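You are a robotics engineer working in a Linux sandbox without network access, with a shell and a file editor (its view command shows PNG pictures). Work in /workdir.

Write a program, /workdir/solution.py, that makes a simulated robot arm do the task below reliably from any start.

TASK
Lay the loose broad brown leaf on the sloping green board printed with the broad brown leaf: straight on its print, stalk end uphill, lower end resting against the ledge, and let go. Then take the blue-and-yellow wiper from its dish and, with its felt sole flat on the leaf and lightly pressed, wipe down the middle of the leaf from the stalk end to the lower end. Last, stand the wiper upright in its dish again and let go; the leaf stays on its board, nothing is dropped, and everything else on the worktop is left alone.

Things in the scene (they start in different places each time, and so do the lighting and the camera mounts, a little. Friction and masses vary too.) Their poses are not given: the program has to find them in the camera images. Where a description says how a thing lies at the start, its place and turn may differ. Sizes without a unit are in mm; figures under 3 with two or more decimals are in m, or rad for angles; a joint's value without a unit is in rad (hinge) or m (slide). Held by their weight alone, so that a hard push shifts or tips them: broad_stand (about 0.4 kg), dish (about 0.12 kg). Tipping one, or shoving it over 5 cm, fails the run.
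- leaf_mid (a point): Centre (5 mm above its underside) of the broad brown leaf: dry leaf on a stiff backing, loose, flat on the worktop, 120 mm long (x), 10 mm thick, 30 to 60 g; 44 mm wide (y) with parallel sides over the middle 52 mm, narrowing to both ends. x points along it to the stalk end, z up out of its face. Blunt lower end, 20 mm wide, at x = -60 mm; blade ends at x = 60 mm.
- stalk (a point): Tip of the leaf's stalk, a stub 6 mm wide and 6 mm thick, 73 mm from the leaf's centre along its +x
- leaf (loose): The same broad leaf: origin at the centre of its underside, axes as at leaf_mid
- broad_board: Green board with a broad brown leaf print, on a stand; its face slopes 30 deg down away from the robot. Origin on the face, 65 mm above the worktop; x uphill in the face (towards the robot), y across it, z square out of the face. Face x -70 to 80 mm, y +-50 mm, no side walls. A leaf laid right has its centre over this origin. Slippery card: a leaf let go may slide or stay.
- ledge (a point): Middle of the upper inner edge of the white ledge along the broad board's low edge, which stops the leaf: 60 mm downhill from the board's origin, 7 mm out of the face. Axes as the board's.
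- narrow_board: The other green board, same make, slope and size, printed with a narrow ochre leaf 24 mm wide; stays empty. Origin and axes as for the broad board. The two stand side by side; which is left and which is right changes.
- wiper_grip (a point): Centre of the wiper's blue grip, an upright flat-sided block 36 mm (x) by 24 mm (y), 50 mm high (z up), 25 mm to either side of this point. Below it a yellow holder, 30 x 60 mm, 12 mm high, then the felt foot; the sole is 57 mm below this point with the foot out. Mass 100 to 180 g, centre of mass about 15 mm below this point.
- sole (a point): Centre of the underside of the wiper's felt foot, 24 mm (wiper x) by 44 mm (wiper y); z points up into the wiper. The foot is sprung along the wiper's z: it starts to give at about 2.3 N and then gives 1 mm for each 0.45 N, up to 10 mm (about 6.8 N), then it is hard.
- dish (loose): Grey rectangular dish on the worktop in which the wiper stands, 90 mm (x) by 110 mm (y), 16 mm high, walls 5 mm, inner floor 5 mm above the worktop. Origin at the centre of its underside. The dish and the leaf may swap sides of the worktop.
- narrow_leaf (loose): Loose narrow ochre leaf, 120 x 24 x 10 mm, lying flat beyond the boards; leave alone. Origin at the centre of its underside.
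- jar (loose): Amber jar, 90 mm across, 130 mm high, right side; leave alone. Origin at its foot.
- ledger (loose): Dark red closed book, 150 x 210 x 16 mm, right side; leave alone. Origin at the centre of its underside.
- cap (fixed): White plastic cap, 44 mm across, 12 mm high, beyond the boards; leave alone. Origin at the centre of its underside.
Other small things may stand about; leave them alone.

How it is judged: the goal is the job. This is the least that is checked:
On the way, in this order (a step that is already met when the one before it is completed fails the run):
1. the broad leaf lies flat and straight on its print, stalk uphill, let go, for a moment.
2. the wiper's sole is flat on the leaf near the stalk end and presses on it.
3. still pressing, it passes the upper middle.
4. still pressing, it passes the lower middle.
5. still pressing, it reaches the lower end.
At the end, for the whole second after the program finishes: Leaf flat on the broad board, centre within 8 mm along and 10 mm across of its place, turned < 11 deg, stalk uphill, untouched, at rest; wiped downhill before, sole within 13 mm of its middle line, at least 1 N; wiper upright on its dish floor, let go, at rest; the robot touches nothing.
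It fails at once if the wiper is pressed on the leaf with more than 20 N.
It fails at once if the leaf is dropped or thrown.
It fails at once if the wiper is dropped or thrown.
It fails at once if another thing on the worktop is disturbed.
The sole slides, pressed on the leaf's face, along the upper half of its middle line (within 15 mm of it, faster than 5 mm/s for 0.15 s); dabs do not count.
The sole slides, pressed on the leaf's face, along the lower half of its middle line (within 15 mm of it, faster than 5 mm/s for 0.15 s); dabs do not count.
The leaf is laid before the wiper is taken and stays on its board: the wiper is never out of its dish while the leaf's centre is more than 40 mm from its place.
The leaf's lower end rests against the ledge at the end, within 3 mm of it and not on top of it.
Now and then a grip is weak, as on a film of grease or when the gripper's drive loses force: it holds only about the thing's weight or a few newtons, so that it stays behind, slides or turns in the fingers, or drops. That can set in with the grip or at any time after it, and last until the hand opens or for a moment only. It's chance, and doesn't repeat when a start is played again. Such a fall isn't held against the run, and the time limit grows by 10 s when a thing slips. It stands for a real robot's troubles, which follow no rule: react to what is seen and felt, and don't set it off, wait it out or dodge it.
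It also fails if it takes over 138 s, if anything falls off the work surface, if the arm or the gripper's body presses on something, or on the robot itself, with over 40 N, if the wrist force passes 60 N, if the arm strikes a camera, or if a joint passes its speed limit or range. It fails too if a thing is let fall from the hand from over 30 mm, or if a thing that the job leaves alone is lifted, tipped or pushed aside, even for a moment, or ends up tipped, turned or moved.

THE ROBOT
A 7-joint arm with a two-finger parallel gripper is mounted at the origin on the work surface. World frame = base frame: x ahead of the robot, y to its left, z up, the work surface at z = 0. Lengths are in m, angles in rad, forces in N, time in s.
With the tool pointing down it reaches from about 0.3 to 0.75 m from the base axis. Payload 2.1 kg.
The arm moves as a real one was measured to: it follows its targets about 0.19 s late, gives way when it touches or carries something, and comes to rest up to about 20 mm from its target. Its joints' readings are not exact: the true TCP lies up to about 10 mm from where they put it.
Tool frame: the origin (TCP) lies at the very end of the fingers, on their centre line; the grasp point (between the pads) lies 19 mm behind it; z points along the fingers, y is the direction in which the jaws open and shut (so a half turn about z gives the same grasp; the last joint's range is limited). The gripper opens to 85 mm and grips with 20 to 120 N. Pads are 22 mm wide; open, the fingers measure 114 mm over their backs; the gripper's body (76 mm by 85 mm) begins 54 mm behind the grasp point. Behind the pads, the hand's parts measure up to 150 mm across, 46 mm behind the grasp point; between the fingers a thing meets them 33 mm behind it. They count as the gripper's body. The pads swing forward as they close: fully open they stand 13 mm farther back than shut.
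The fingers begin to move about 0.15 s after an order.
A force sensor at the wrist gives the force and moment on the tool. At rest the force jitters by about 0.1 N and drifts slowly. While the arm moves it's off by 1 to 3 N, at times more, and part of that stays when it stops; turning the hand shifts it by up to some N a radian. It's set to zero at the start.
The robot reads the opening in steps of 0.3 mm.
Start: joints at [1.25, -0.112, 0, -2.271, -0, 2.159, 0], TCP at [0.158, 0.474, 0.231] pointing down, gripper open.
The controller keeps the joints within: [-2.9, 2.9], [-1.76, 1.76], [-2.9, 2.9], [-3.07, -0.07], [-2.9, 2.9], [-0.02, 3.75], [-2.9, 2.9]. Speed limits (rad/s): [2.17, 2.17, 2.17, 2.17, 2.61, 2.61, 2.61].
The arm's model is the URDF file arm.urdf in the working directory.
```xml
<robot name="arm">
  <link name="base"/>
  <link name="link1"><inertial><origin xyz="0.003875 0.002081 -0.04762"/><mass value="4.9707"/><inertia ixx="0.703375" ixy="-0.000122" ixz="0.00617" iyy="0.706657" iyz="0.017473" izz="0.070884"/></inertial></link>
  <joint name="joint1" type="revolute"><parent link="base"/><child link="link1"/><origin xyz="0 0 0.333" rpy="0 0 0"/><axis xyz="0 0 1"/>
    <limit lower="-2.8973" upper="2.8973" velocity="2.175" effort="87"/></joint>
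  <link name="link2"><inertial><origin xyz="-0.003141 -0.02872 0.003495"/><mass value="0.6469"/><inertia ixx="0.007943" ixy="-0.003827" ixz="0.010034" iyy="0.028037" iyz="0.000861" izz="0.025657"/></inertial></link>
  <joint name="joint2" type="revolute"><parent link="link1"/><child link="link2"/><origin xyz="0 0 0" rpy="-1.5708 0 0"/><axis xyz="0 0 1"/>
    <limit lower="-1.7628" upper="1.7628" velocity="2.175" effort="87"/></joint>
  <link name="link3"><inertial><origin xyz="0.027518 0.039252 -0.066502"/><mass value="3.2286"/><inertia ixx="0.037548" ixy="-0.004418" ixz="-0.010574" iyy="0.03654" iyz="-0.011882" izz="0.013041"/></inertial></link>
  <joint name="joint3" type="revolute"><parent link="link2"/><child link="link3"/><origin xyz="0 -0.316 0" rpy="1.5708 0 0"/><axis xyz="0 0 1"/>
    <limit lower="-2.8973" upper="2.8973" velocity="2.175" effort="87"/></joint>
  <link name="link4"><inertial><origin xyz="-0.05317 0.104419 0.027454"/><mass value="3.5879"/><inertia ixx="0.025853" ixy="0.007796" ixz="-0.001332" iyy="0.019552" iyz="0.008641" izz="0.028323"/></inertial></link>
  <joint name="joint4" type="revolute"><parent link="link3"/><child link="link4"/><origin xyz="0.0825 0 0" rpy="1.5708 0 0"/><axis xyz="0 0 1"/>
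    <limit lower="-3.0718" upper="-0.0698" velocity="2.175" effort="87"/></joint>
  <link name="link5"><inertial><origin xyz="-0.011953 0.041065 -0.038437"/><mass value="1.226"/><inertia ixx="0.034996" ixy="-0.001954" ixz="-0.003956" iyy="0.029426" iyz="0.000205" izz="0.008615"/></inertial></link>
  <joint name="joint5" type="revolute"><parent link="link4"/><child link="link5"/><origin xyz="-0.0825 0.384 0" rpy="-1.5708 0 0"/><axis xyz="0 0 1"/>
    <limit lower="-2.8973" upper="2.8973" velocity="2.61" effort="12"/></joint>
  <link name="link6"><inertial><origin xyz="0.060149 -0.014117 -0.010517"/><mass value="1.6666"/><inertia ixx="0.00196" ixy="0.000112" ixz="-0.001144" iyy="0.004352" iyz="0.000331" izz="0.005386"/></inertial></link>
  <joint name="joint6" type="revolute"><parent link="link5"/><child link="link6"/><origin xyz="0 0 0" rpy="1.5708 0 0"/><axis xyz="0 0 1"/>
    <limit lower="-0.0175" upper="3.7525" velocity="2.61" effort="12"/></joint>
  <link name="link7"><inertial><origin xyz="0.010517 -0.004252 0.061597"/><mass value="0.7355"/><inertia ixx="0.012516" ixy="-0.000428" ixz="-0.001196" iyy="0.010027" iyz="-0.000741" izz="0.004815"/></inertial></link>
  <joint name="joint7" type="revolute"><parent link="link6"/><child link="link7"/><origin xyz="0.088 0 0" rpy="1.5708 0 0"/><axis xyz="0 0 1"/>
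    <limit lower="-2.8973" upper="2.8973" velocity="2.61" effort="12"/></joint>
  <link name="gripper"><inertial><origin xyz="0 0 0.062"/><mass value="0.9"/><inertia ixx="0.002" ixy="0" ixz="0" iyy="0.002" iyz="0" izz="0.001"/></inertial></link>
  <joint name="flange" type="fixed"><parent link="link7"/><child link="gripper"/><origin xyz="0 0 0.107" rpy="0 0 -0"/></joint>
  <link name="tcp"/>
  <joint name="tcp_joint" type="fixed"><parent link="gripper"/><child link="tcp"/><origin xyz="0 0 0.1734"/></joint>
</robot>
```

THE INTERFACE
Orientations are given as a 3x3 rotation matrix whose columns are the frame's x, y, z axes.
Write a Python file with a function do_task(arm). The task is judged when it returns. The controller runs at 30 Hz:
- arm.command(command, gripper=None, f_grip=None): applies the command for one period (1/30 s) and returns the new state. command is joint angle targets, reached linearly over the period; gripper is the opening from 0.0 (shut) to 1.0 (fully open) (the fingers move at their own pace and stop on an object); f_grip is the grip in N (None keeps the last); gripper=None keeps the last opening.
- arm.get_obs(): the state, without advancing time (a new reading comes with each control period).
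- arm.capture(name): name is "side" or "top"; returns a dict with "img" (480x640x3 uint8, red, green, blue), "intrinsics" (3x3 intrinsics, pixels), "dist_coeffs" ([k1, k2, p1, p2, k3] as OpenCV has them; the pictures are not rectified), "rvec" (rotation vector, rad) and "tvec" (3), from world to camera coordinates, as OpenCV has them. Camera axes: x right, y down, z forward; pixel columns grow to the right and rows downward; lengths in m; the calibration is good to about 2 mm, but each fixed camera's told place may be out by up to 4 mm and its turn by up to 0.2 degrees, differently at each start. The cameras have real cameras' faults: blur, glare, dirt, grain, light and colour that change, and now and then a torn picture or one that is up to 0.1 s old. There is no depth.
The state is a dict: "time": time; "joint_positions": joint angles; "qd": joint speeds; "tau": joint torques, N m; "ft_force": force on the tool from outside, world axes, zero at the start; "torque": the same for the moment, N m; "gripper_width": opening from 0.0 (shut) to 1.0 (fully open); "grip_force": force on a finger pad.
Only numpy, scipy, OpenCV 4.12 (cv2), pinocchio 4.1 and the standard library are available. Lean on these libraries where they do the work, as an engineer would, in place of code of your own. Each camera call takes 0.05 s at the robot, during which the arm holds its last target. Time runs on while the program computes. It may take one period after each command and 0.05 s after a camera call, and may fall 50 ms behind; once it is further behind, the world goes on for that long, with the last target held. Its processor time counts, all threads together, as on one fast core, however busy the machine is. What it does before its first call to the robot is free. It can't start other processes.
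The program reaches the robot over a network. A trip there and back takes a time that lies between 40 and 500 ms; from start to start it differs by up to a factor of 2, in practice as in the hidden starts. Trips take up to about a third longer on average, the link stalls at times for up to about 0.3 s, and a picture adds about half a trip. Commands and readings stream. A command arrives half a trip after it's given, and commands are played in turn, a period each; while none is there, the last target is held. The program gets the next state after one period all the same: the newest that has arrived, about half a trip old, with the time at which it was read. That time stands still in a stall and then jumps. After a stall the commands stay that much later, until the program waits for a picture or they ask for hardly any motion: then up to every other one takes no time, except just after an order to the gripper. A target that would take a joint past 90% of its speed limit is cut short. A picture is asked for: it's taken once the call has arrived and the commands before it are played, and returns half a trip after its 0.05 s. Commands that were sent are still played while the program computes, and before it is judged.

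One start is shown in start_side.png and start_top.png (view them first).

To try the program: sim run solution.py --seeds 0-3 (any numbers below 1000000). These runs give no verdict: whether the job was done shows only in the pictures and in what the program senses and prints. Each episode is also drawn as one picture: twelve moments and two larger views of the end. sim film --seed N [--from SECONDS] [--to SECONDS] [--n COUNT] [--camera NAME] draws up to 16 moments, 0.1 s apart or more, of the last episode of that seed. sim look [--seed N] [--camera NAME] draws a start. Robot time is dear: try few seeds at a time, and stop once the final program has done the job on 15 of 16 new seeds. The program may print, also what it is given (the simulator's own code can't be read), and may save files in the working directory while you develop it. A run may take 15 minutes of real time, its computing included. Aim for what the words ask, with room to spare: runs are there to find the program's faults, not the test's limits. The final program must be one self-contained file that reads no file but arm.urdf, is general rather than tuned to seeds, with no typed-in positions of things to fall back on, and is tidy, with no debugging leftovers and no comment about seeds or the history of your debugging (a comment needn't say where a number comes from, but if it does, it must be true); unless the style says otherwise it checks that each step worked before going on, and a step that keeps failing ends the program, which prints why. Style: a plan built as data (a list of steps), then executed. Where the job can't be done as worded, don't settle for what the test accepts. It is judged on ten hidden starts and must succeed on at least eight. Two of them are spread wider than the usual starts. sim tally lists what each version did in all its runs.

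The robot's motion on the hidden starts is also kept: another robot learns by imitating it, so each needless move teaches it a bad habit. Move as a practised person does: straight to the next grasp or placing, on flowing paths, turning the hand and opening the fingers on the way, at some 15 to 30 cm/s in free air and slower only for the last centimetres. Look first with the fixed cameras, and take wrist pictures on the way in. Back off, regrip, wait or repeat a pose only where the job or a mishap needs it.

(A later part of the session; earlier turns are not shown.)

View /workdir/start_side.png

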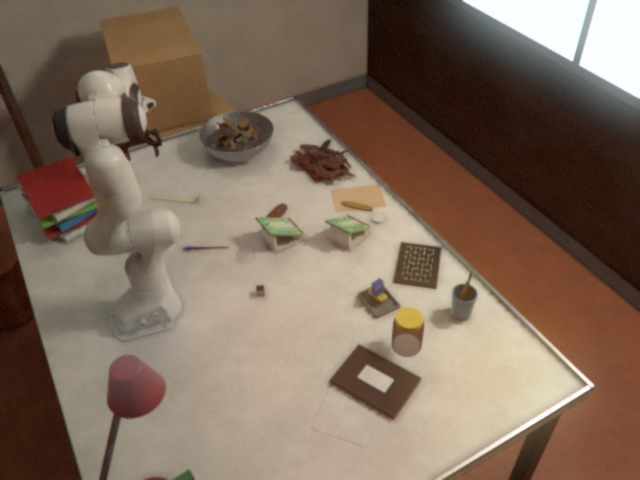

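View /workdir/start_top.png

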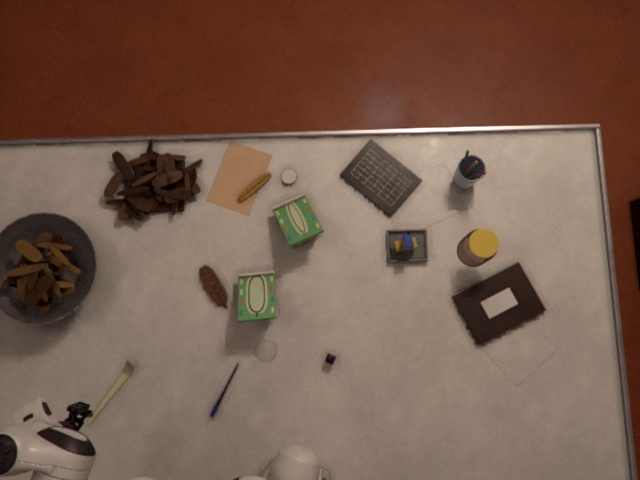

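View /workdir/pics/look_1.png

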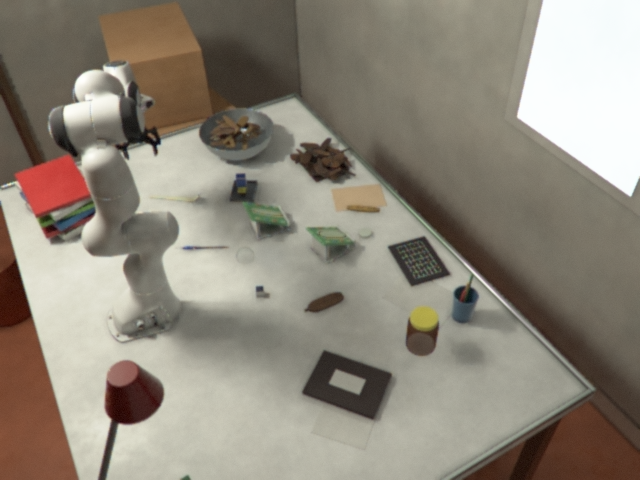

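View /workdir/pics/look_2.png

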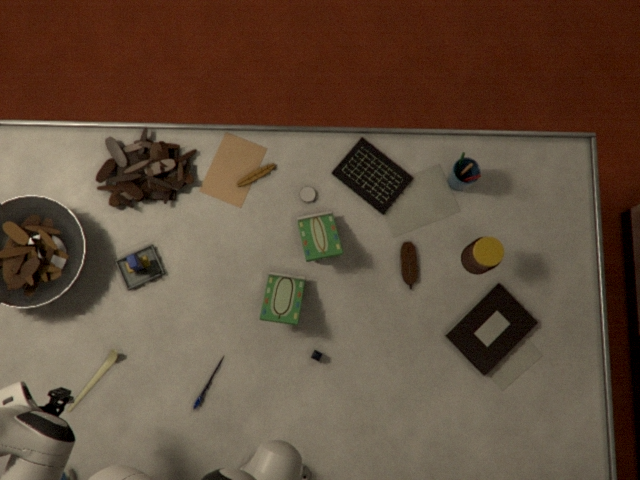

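```bash
cd /workdir; mkdir -p data dev; cat > dev/cap.py <<'E'
import pickle,time,os,numpy as np
def do_task(arm):
    out={'obs':arm.get_obs(),'top':[],'side':[]}
    for i in range(3):
        for n in ('top','side'):
            out[n].append(arm.capture(n)); print(n,arm.get_obs()['time'],end='; ')
    f='/workdir/data/c%d.pkl'%time.time_ns()
    pickle.dump(out,open(f,'wb')); print(f)
    for n in ('top','side'):
        print({k:np.round(v,4).tolist() for k,v in out[n][0].items() if k!='img'})
    print(out['obs'])
E
time sim run dev/cap.py --seeds 0-7; ls data pics
```

```text
seed 0: ran (5.34 s)
  peaks (forces smoothed over 0.04 s; joint_speed as a share of its limit): {'wrist_N': 0.04, 'joint_speed': 0.0}
  printed:
    top 0.4833; side 1.125; top 1.7833; side 2.4583; top 3.15; side 3.8333; /workdir/data/c1799225842012064977.pkl
    {'intrinsics': [[609.3333, 0.0, 327.2333], [0.0, 609.3333, 253.1], [0.0, 0.0, 1.0]], 'dist_coeffs': [-0.0038, 0.0, 0.0, 0.0, 0.0], 'rvec': [2.1295, -2.1419, 0.1785], 'tvec': [-0.1274, 0.5789, 1.5727]}
    {'intrinsics': [[608.8, 0.0, 334.7], [0.0, 608.8, 249.9], [0.0, 0.0, 1.0]], 'dist_coeffs': [-0.0148, 0.0, 0.0, 0.0, 0.0], 'rvec': [2.2998, -0.5786, 0.2485], 'tvec': [-0.5688, 0.1584, 1.9006]}
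    {'time': 0.0, 'joint_positions': array([ 1.24999874e+00, -1.05596962e-01,  2.18681977e-06, -2.27373914e+00,
            3.47229342e-08,  2.15869000e+00,  1.96627622e-06]), 'qd': array([-0.00219758, -0.00098172, -0.00198838, -0.00011071,  0.00077141,
            0.00358744,  0.0005107 ]), 'tau': array([-9.14276350e-03, -2.73845445e+01, -1.12119700e-01,  2.33491773e+01,
            5.75481947e-01,  2.72450189e+00,  1.13033986e-02]), 'ft_force': array([0., 0., 0.]), 'torque': array([-0.0014155 , -0.0009156 , -0.00212914]), 'grip_force': 0.0, 'gripper_width': 0.9986416861826697}
seed 1: ran (5.29 s)
  peaks (forces smoothed over 0.04 s; joint_speed as a share of its limit): {'wrist_N': 0.04, 'joint_speed': 0.0}
  printed:
    top 0.45; side 1.125; top 1.7917; side 2.4583; top 3.1417; side 3.7917; /workdir/data/c1799225840601383098.pkl
    {'intrinsics': [[609.3333, 0.0, 327.2333], [0.0, 609.3333, 253.1], [0.0, 0.0, 1.0]], 'dist_coeffs': [-0.0038, 0.0, 0.0, 0.0, 0.0], 'rvec': [2.1091, -2.1524, 0.1802], 'tvec': [-0.1052, 0.5785, 1.5945]}
    {'intrinsics': [[608.8, 0.0, 334.7], [0.0, 608.8, 249.9], [0.0, 0.0, 1.0]], 'dist_coeffs': [-0.0148, 0.0, 0.0, 0.0, 0.0], 'rvec': [2.2935, -0.6222, 0.2292], 'tvec': [-0.555, 0.1848, 1.903]}
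    {'time': 0.0, 'joint_positions': array([ 1.25000001e+00, -1.05595797e-01,  4.13646159e-07, -2.27374040e+00,
            3.93896716e-07,  2.15869337e+00, -5.46871018e-07]), 'qd': array([-0.00188643, -0.00019151,  0.00207117,  0.00173003,  0.00103851,
            0.00197233,  0.0011203 ]), 'tau': array([-7.83019155e-03, -2.73747777e+01, -1.07424452e-01,  2.33608036e+01,
            5.84182073e-01,  2.72825302e+00,  1.11504770e-02]), 'ft_force': array([0., 0., 0.]), 'torque': array([ 0.00210105, -0.00480711,  0.00142223]), 'grip_force': 0.0, 'gripper_width': 0.9986416861826697}
seed 2: ran (5.2 s)
  peaks (forces smoothed over 0.04 s; joint_speed as a share of its limit): {'wrist_N': 0.04, 'joint_speed': 0.0}
  printed:
    top 0.425; side 1.125; top 1.7917; side 2.4083; top 3.05; side 3.675; /workdir/data/c1799225840883720690.pkl
    {'intrinsics': [[609.3333, 0.0, 327.2333], [0.0, 609.3333, 253.1], [0.0, 0.0, 1.0]], 'dist_coeffs': [-0.0038, 0.0, 0.0, 0.0, 0.0], 'rvec': [2.16, -2.1246, 0.2015], 'tvec': [-0.1393, 0.5794, 1.5954]}
    {'intrinsics': [[608.8, 0.0, 334.7], [0.0, 608.8, 249.9], [0.0, 0.0, 1.0]], 'dist_coeffs': [-0.0148, 0.0, 0.0, 0.0, 0.0], 'rvec': [2.3117, -0.6003, 0.2548], 'tvec': [-0.5792, 0.1677, 1.9124]}
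    {'time': 0.0, 'joint_positions': array([ 1.25000172e+00, -1.05595753e-01,  1.23140224e-06, -2.27373926e+00,
           -9.89428795e-07,  2.15869439e+00,  3.00485603e-07]), 'qd': array([ 0.00125661,  0.00065745,  0.00104896, -0.00166194,  0.00077584,
            0.00088664,  0.00046257]), 'tau': array([-9.31895998e-03, -2.73837425e+01, -1.22021680e-01,  2.33490708e+01,
            5.78157661e-01,  2.72516475e+00,  7.39079775e-04]), 'ft_force': array([0., 0., 0.]), 'torque': array([ 0.00052914,  0.00276057, -0.00150351]), 'grip_force': 0.0, 'gripper_width': 0.9986416861826697}
seed 3: ran (4.68 s)
  peaks (forces smoothed over 0.04 s; joint_speed as a share of its limit): {'wrist_N': 0.04, 'joint_speed': 0.0}
  printed:
    top 0.375; side 0.95; top 1.4917; side 2.05; top 2.6333; side 3.1917; /workdir/data/c1799225841024654221.pkl
    {'intrinsics': [[609.3333, 0.0, 327.2333], [0.0, 609.3333, 253.1], [0.0, 0.0, 1.0]], 'dist_coeffs': [-0.0038, 0.0, 0.0, 0.0, 0.0], 'rvec': [2.1669, -2.1181, 0.1511], 'tvec': [-0.1175, 0.5575, 1.61]}
    {'intrinsics': [[608.8, 0.0, 334.7], [0.0, 608.8, 249.9], [0.0, 0.0, 1.0]], 'dist_coeffs': [-0.0148, 0.0, 0.0, 0.0, 0.0], 'rvec': [2.3012, -0.5949, 0.2563], 'tvec': [-0.5599, 0.1612, 1.8885]}
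    {'time': 0.0, 'joint_positions': array([ 1.25000049e+00, -1.05595982e-01, -3.85313558e-08, -2.27373940e+00,
            2.10515630e-06,  2.15869270e+00,  7.01415301e-07]), 'qd': array([ 0.00014593,  0.0010774 , -0.00064609, -0.00116652, -0.00025503,
           -0.00093744,  0.00018509]), 'tau': array([ 5.96869412e-04, -2.73795718e+01, -1.16922550e-01,  2.33401512e+01,
            5.77903743e-01,  2.73083363e+00,  1.31888462e-02]), 'ft_force': array([0., 0., 0.]), 'torque': array([-0.00139834, -0.00194395, -0.00297263]), 'grip_force': 0.0, 'gripper_width': 0.9986416861826697}
seed 4: ran (3.91 s)
  peaks (forces smoothed over 0.04 s; joint_speed as a share of its limit): {'wrist_N': 0.04, 'joint_speed': 0.0}
  printed:
    top 0.3083; side 0.725; top 1.1667; side 1.5917; top 2.0417; side 2.4833; /workdir/data/c1799225848081839289.pkl
    {'intrinsics': [[609.3333, 0.0, 327.2333], [0.0, 609.3333, 253.1], [0.0, 0.0, 1.0]], 'dist_coeffs': [-0.0038, 0.0, 0.0, 0.0, 0.0], 'rvec': [2.14, -2.1135, 0.1735], 'tvec': [-0.1202, 0.5782, 1.5991]}
    {'intrinsics': [[608.8, 0.0, 334.7], [0.0, 608.8, 249.9], [0.0, 0.0, 1.0]], 'dist_coeffs': [-0.0148, 0.0, 0.0, 0.0, 0.0], 'rvec': [2.3147, -0.5564, 0.2274], 'tvec': [-0.5495, 0.1477, 1.9369]}
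    {'time': 0.0, 'joint_positions': array([ 1.25000031e+00, -1.05595743e-01,  8.72361669e-07, -2.27373838e+00,
            6.59124158e-07,  2.15869261e+00, -2.05773984e-06]), 'qd': array([-6.84996729e-04, -1.04538329e-03, -1.20303348e-03,  3.91109548e-04,
            5.61038995e-04, -6.90120521e-05,  1.79571471e-04]), 'tau': array([-5.81398070e-03, -2.73916468e+01, -1.20491649e-01,  2.33508619e+01,
            5.73460713e-01,  2.73802252e+00, -1.62692191e-03]), 'ft_force': array([0., 0., 0.]), 'torque': array([ 0.00552142, -0.00396572,  0.00592937]), 'grip_force': 0.0, 'gripper_width': 0.9986416861826697}
seed 5: ran (3.78 s)
  peaks (forces smoothed over 0.04 s; joint_speed as a share of its limit): {'wrist_N': 0.04, 'joint_speed': 0.0}
  printed:
    top 0.2917; side 0.6917; top 1.125; side 1.5417; top 1.9417; side 2.3583; /workdir/data/c1799225848748153745.pkl
    {'intrinsics': [[609.3333, 0.0, 327.2333], [0.0, 609.3333, 253.1], [0.0, 0.0, 1.0]], 'dist_coeffs': [-0.0038, 0.0, 0.0, 0.0, 0.0], 'rvec': [2.1276, -2.1572, 0.1873], 'tvec': [-0.1196, 0.5706, 1.5881]}
    {'intrinsics': [[608.8, 0.0, 334.7], [0.0, 608.8, 249.9], [0.0, 0.0, 1.0]], 'dist_coeffs': [-0.0148, 0.0, 0.0, 0.0, 0.0], 'rvec': [2.2834, -0.6268, 0.2348], 'tvec': [-0.5504, 0.1997, 1.9093]}
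    {'time': 0.0, 'joint_positions': array([ 1.25000058e+00, -1.05597091e-01,  5.41752798e-07, -2.27374134e+00,
            9.00659537e-07,  2.15869101e+00, -2.44283882e-06]), 'qd': array([-0.00111344, -0.00198663,  0.00042086, -0.00014388,  0.00068287,
           -0.00232642, -0.00105409]), 'tau': array([-1.74028044e-03, -2.73940190e+01, -1.11540239e-01,  2.33356556e+01,
            5.71698274e-01,  2.72273918e+00,  1.52890746e-02]), 'ft_force': array([0., 0., 0.]), 'torque': array([-0.00046662,  0.001249  ,  0.00200217]), 'grip_force': 0.0, 'gripper_width': 0.9986416861826697}
seed 6: ran (5.73 s)
  peaks (forces smoothed over 0.04 s; joint_speed as a share of its limit): {'wrist_N': 0.04, 'joint_speed': 0.0}
  printed:
    top 0.4833; side 1.3833; top 2.075; side 2.775; top 3.4667; side 4.2083; /workdir/data/c1799225850182627341.pkl
    {'intrinsics': [[609.3333, 0.0, 327.2333], [0.0, 609.3333, 253.1], [0.0, 0.0, 1.0]], 'dist_coeffs': [-0.0038, 0.0, 0.0, 0.0, 0.0], 'rvec': [2.1554, -2.1296, 0.167], 'tvec': [-0.141, 0.5816, 1.591]}
    {'intrinsics': [[608.8, 0.0, 334.7], [0.0, 608.8, 249.9], [0.0, 0.0, 1.0]], 'dist_coeffs': [-0.0148, 0.0, 0.0, 0.0, 0.0], 'rvec': [2.3079, -0.5464, 0.2558], 'tvec': [-0.5657, 0.1526, 1.9119]}
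    {'time': 0.0, 'joint_positions': array([ 1.24999862e+00, -1.05597300e-01,  4.95828157e-07, -2.27373995e+00,
           -1.41197647e-06,  2.15869417e+00, -2.42938530e-07]), 'qd': array([ 7.04776632e-05, -1.21195567e-03, -9.05190104e-04,  5.48496718e-04,
            1.78041451e-04, -1.99010568e-04,  3.81076227e-04]), 'tau': array([ 2.46872444e-03, -2.73752838e+01, -1.11702886e-01,  2.33509294e+01,
            5.67382582e-01,  2.73017107e+00,  4.33150035e-03]), 'ft_force': array([0., 0., 0.]), 'torque': array([0.00242912, 0.00088398, 0.00112664]), 'grip_force': 0.0, 'gripper_width': 0.9986416861826697}
seed 7: ran (4.21 s)
  peaks (forces smoothed over 0.04 s; joint_speed as a share of its limit): {'wrist_N': 0.04, 'joint_speed': 0.0}
  printed:
    top 0.3333; side 0.8333; top 1.3333; side 1.7917; top 2.3; side 2.7667; /workdir/data/c1799225849923896286.pkl
    {'intrinsics': [[609.3333, 0.0, 327.2333], [0.0, 609.3333, 253.1], [0.0, 0.0, 1.0]], 'dist_coeffs': [-0.0038, 0.0, 0.0, 0.0, 0.0], 'rvec': [2.1558, -2.0962, 0.1753], 'tvec': [-0.1232, 0.5717, 1.5786]}
    {'intrinsics': [[608.8, 0.0, 334.7], [0.0, 608.8, 249.9], [0.0, 0.0, 1.0]], 'dist_coeffs': [-0.0148, 0.0, 0.0, 0.0, 0.0], 'rvec': [2.2932, -0.6132, 0.2242], 'tvec': [-0.5378, 0.1709, 1.928]}
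    {'time': 0.0, 'joint_positions': array([ 1.24999909e+00, -1.05595700e-01,  2.24917100e-07, -2.27374183e+00,
            6.69373875e-07,  2.15869142e+00, -3.09771758e-07]), 'qd': array([ 2.65266281e-05,  8.62801333e-05,  1.51995518e-03, -1.33016446e-03,
            5.29057185e-04,  1.18965350e-03, -6.17235941e-04]), 'tau': array([ 1.08977040e-02, -2.73905149e+01, -1.27946552e-01,  2.33599675e+01,
            5.72742604e-01,  2.71400160e+00,  1.20212364e-02]), 'ft_force': array([0., 0., 0.]), 'torque': array([-0.00296516,  0.00198572,  0.00537944]), 'grip_force': 0.0, 'gripper_width': 0.9986416861826697}
8 run
data:
c1799225840601383098.pkl
c1799225840883720690.pkl
c1799225841024654221.pkl
c1799225842012064977.pkl
c1799225848081839289.pkl
c1799225848748153745.pkl
c1799225849923896286.pkl
c1799225850182627341.pkl

pics:
look_1.png
look_2.png

real	0m17.178s
user	0m0.021s
sys	0m0.008s
```

```bash
cd /workdir/data; mv c1799225842012064977.pkl s0.pkl; mv c1799225840601383098.pkl s1.pkl; mv c1799225840883720690.pkl s2.pkl; mv c1799225841024654221.pkl s3.pkl; mv c1799225848081839289.pkl s4.pkl; mv c1799225848748153745.pkl s5.pkl; mv c1799225850182627341.pkl s6.pkl; mv c1799225849923896286.pkl s7.pkl; cd ..
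for s in $(seq 100 123); do sim look --seed $s --camera top >/dev/null; done
python3 -c "
import cv2,pickle,numpy as np
ims=[pickle.load(open(f'data/s{i}.pkl','rb'))['top'][0]['img'][120:380,90:530,::-1] for i in range(8)]
cv2.imwrite('/tmp/m.png',cv2.resize(np.vstack([np.hstack(ims[i:i+2]) for i in range(0,8,2)]),None,fx=1.7,fy=1.7,interpolation=cv2.INTER_CUBIC))
ims=[cv2.imread(f'pics/look_{i}.png')[120:380,90:530] for i in range(100,124)]
cv2.imwrite('/tmp/m2.png',np.vstack([np.hstack(ims[i:i+4]) for i in range(0,24,4)]))
for n in ('top','side'):
  c=pickle.load(open('data/s0.pkl','rb'))[n][0];R=cv2.Rodrigues(c['rvec'])[0];print(-R.T@c['tvec'])
"
```

View /tmp/m.png

View /tmp/m2.png

```text
[ WARN:0@0.135] global loadsave.cpp:275 findDecoder imread_('pics/look_100.png'): can't open/read file: check file path/integrity
Traceback (most recent call last):
  File "<string>", line 5, in <module>
    ims=[cv2.imread(f'pics/look_{i}.png')[120:380,90:530] for i in range(100,124)]
         ~~~~~~~~~~~~~~~~~~~~~~~~~~~~~~~~^^^^^^^^^^^^^^^^
TypeError: 'NoneType' object is not subscriptable
```

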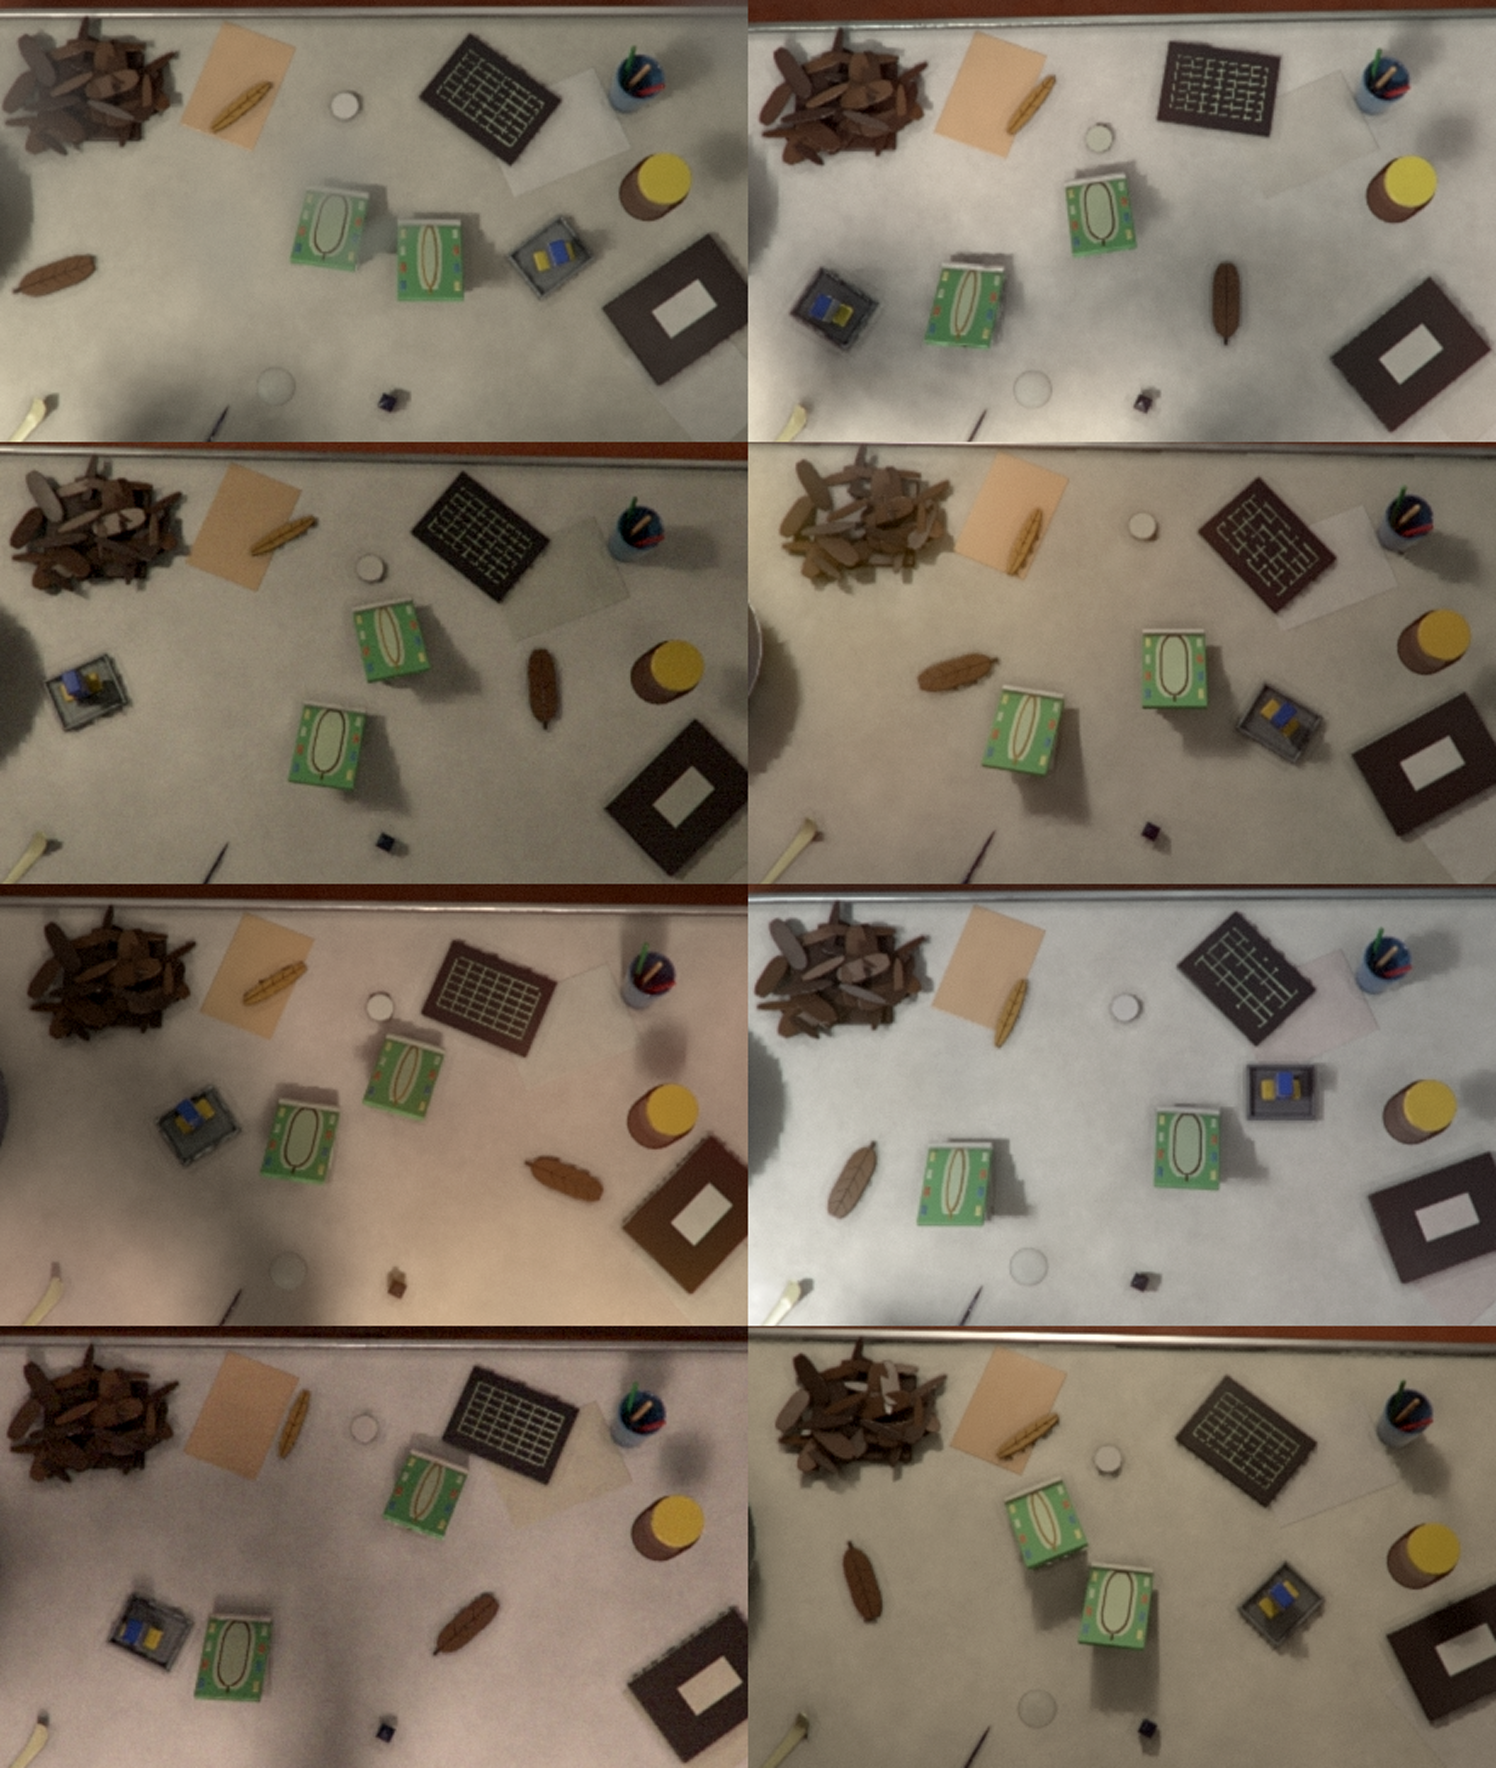

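```text
The path /tmp/m2.png does not exist. Please provide a valid path.
```

```bash
cd /workdir; ls pics; sim look --seed 100 --camera top; sim look --seed 101 --camera xx; ls pics
```

```text
look_1.png
look_10.png
look_11.png
look_12.png
look_13.png
look_14.png
look_15.png
look_16.png
look_17.png
look_18.png
look_19.png
look_2.png
look_20.png
look_21.png
look_22.png
look_23.png
look_24.png
look_25.png
look_26.png
look_3.png
look_4.png
look_5.png
look_6.png
look_7.png
look_8.png
look_9.png
picture: /workdir/pics/look_27.png
look_1.png
look_10.png
look_11.png
look_12.png
look_13.png
look_14.png
look_15.png
look_16.png
look_17.png
look_18.png
look_19.png
look_2.png
look_20.png
look_21.png
look_22.png
look_23.png
look_24.png
look_25.png
look_26.png
look_27.png
look_3.png
look_4.png
look_5.png
look_6.png
look_7.png
look_8.png
look_9.png
refused: cameras: side, top
```

```bash
cd /workdir; for i in $(seq 3 26); do cp pics/look_$i.png data/top_$((i+97)).png; done; python3 -c "
import cv2,pickle,numpy as np
ims=[cv2.imread(f'data/top_{i}.png')[120:380,90:530] for i in range(100,124)]
cv2.imwrite('/tmp/m2.png',np.vstack([np.hstack(ims[i:i+4]) for i in range(0,24,4)]))
for n in ('top','side'):
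  c=pickle.load(open('data/s0.pkl','rb'))[n][0];R=cv2.Rodrigues(c['rvec'])[0];print(-R.T@c['tvec'])
ims=[pickle.load(open(f'data/s{i}.pkl','rb'))['side'][0]['img'][150:350,190:450,::-1] for i in range(8)]
cv2.imwrite('/tmp/m.png',cv2.resize(np.vstack([np.hstack(ims[i:i+3]) for i in range(0,6,3)]),None,fx=2.3,fy=2.3,interpolation=cv2.INTER_CUBIC))
"
```

View /tmp/m2.png

View /tmp/m.png

```text
[ 0.31117878 -0.12787793  1.64665937]
[-0.09370859 -1.3476396   1.46151693]
```

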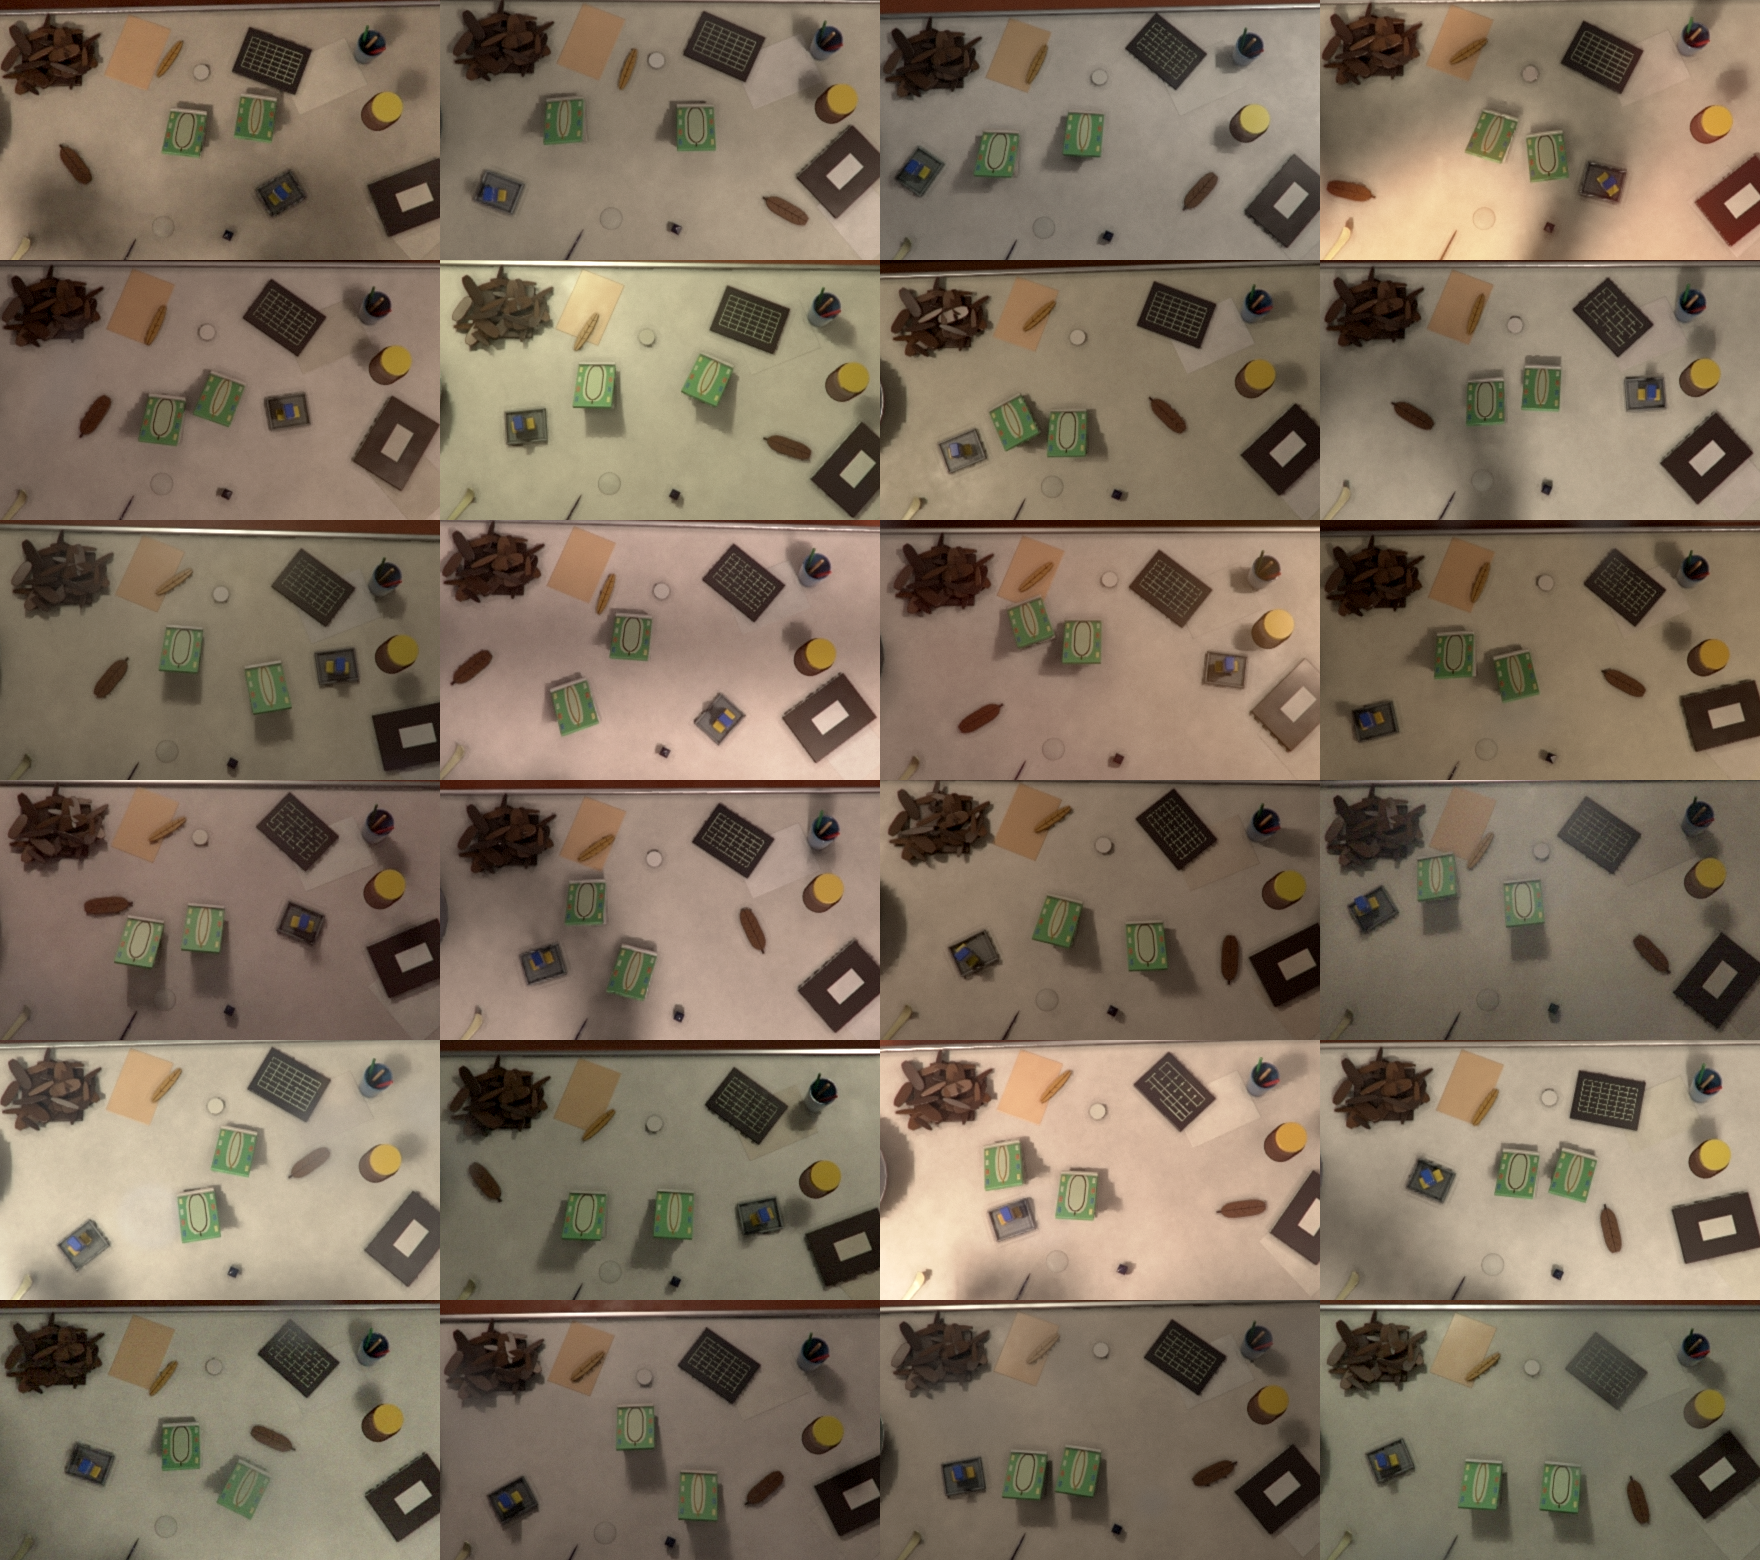

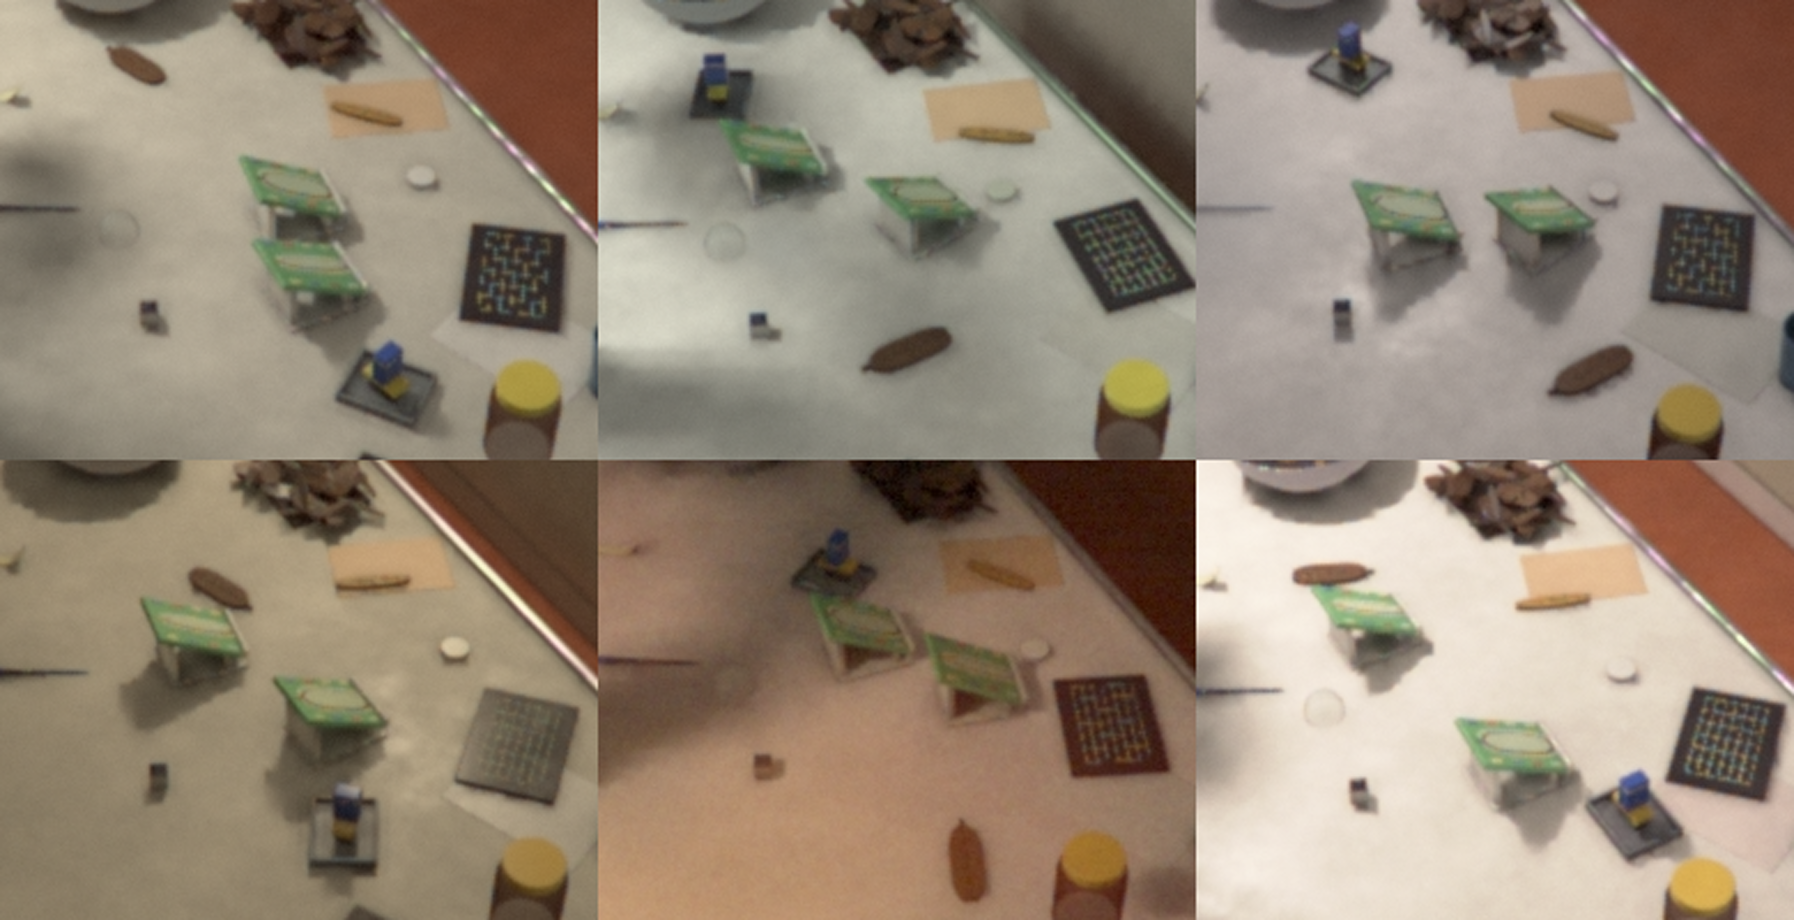

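```bash
cd /workdir; cat > dev/rect.py <<'E'
import cv2,pickle,numpy as np
from scipy.optimize import least_squares,minimize
from scipy.spatial.transform import Rotation as Ro
def proj(c,P): return cv2.projectPoints(P.reshape(-1,3),c['rvec'],c['tvec'],c['intrinsics'],c['dist_coeffs'])[0].reshape(P.shape[:-1]+(2,)).astype(np.float32)
def back(c,uv,z):
    R=cv2.Rodrigues(c['rvec'])[0];o=-R.T@c['tvec'];d=R.T@np.linalg.solve(c['intrinsics'],[*uv,1]);return o+d*(z-o[2])/d[2]
def rect(c,im,p,R,hx,hy,res):
    X,Y=np.meshgrid(np.arange(-hx,hx+1e-9,res),np.arange(-hy,hy+1e-9,res))
    uv=proj(c,np.stack([X,Y,0*X],-1)@R.T+p);return cv2.remap(im,uv[...,0],uv[...,1],cv2.INTER_CUBIC),X,Y
B={'b':[],'n':[]};L=[]
for s in range(8):
    d=pickle.load(open(f'data/s{s}.pkl','rb'));c=d['top'][0];im=np.mean([x['img'] for x in d['top']],0).astype(np.float32)
    im=im/np.median(im[150:380,100:500].reshape(-1,3),0).astype(np.float32)*170
    g=im[...,1]-np.maximum(im[...,0],im[...,2]);m=(g>14).astype(np.uint8)
    cs=[k for k in cv2.findContours(m,cv2.RETR_EXTERNAL,cv2.CHAIN_APPROX_NONE)[0] if 900<cv2.contourArea(k)<2500 and 150<k[0,0,1]<350 and 150<k[0,0,0]<450]
    o=[]
    for k in cs:
        p=back(c,k[:,0].mean(0),.07)
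        Rb=lambda a:Ro.from_euler('ZY',[np.pi+a,-np.pi/6]).as_matrix()
        def f(v):
            r,X,Y=rect(c,g,np.array([v[0]/1e3,v[1]/1e3,.065]),Rb(v[2]/50),.095,.065,.002)
            t=np.minimum(np.minimum(X+.06,.08-X),.05-abs(Y));return -np.sum(np.clip(r,0,25)*np.clip(t/.003,-1,1))
        v=minimize(f,[p[0]*1e3,p[1]*1e3,0],method='Powell').x
        r=rect(c,im,np.array([v[0]/1e3,v[1]/1e3,.065]),Rb(v[2]/50),.1,.07,.00025)[0];o.append((r[...,0][190:220,350:450].mean()+r[...,0][340:370,350:450].mean(),r,v))
    o.sort(key=lambda x:x[0]);print(s,[np.round(x[2],1) for x in o])
    if len(o)==2:
        o.sort(key=lambda x:x[1][165:180,350:450,0].mean()+x[1][380:395,350:450,0].mean())
        B['n'].append(o[0][1]);B['b'].append(o[1][1])
    uv=[(123,282),(371,295),(408,264),(212,255),(422,293),(152,295),(364,296),(157,270)][s]
    p=back(c,uv,.01);dk=170-im[...,1]
    def f(v):
        r,X,Y=rect(c,dk,np.array([v[0]/1e3,v[1]/1e3,.008]),Ro.from_euler('z',v[2]/50).as_matrix(),.08,.035,.002)
        t=np.minimum(np.minimum(.06-abs(X),.022-abs(Y)),(.022-abs(Y)-(abs(X)-.03)*.45));t=np.maximum(t,np.minimum(.003-abs(Y),.01-abs(X-.063)));return -np.sum(r*np.clip(t/.003,-1,1))
    v=min([minimize(f,[p[0]*1e3,p[1]*1e3,a*50],method='Nelder-Mead',options=dict(maxfev=120,initial_simplex=np.array([p[0]*1e3,p[1]*1e3,a*50])+np.vstack([np.zeros(3),5*np.eye(3)]))) for a in np.arange(0,6.2,.785)],key=lambda r:r.fun).x
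    print(v);L.append(rect(c,im,np.array([v[0]/1e3,v[1]/1e3,.008]),Ro.from_euler('z',v[2]/50).as_matrix(),.1,.07,.00025)[0])
def gr(a):
    a=a.copy();a[::40,::4]=255;a[::4,::40]=255;return a
cv2.imwrite('/tmp/m.png',np.vstack([np.hstack([gr(np.mean(B['b'],0)),gr(np.mean(B['n'],0))]),np.hstack([gr(np.mean(L,0)),L[5]])])[...,::-1])
E
python3 dev/rect.py
```

View /tmp/m.png

```text
0 [array([ 525.4, -170.5,   -0.7])]
[510.07963529 417.58420699  96.47961513]
1 [array([459.1, 174. ,  -5. ])]
[ 462.15502931 -233.77782544  154.91937158]
2 [array([ 628.9, -106.2,   11.3]), array([460.2, -13.9,  -6.1])]
[ 565.28834256 -357.54524464  160.16049361]
3 [array([ 560.7, -139.5,    1.5]), array([460.1,  91.6,  -7. ])]
[549.81228864 213.96464671 252.17313281]
4 [array([527.9,  47.3,  -6.6]), array([ 633.2, -114.2,  -13.8])]
[ 478.7008358  -376.41033277   58.66349428]
5 [array([459.2, 176.7,  -1. ])]
[466.47004331 350.38294849 290.5223395 ]
6 [array([ 675.9, -168. ,  -16.8])]
[ 476.58367464 -238.05644287  116.16340402]
7 [array([490.7, -55.8,  -4.1]), array([618.6,  62.6,  20.6])]
[517.89479912 356.72511181  19.16674739]
[ WARN:0@9.418] global loadsave.cpp:1063 imwrite_ Unsupported depth image for selected encoder is fallbacked to CV_8U.
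```

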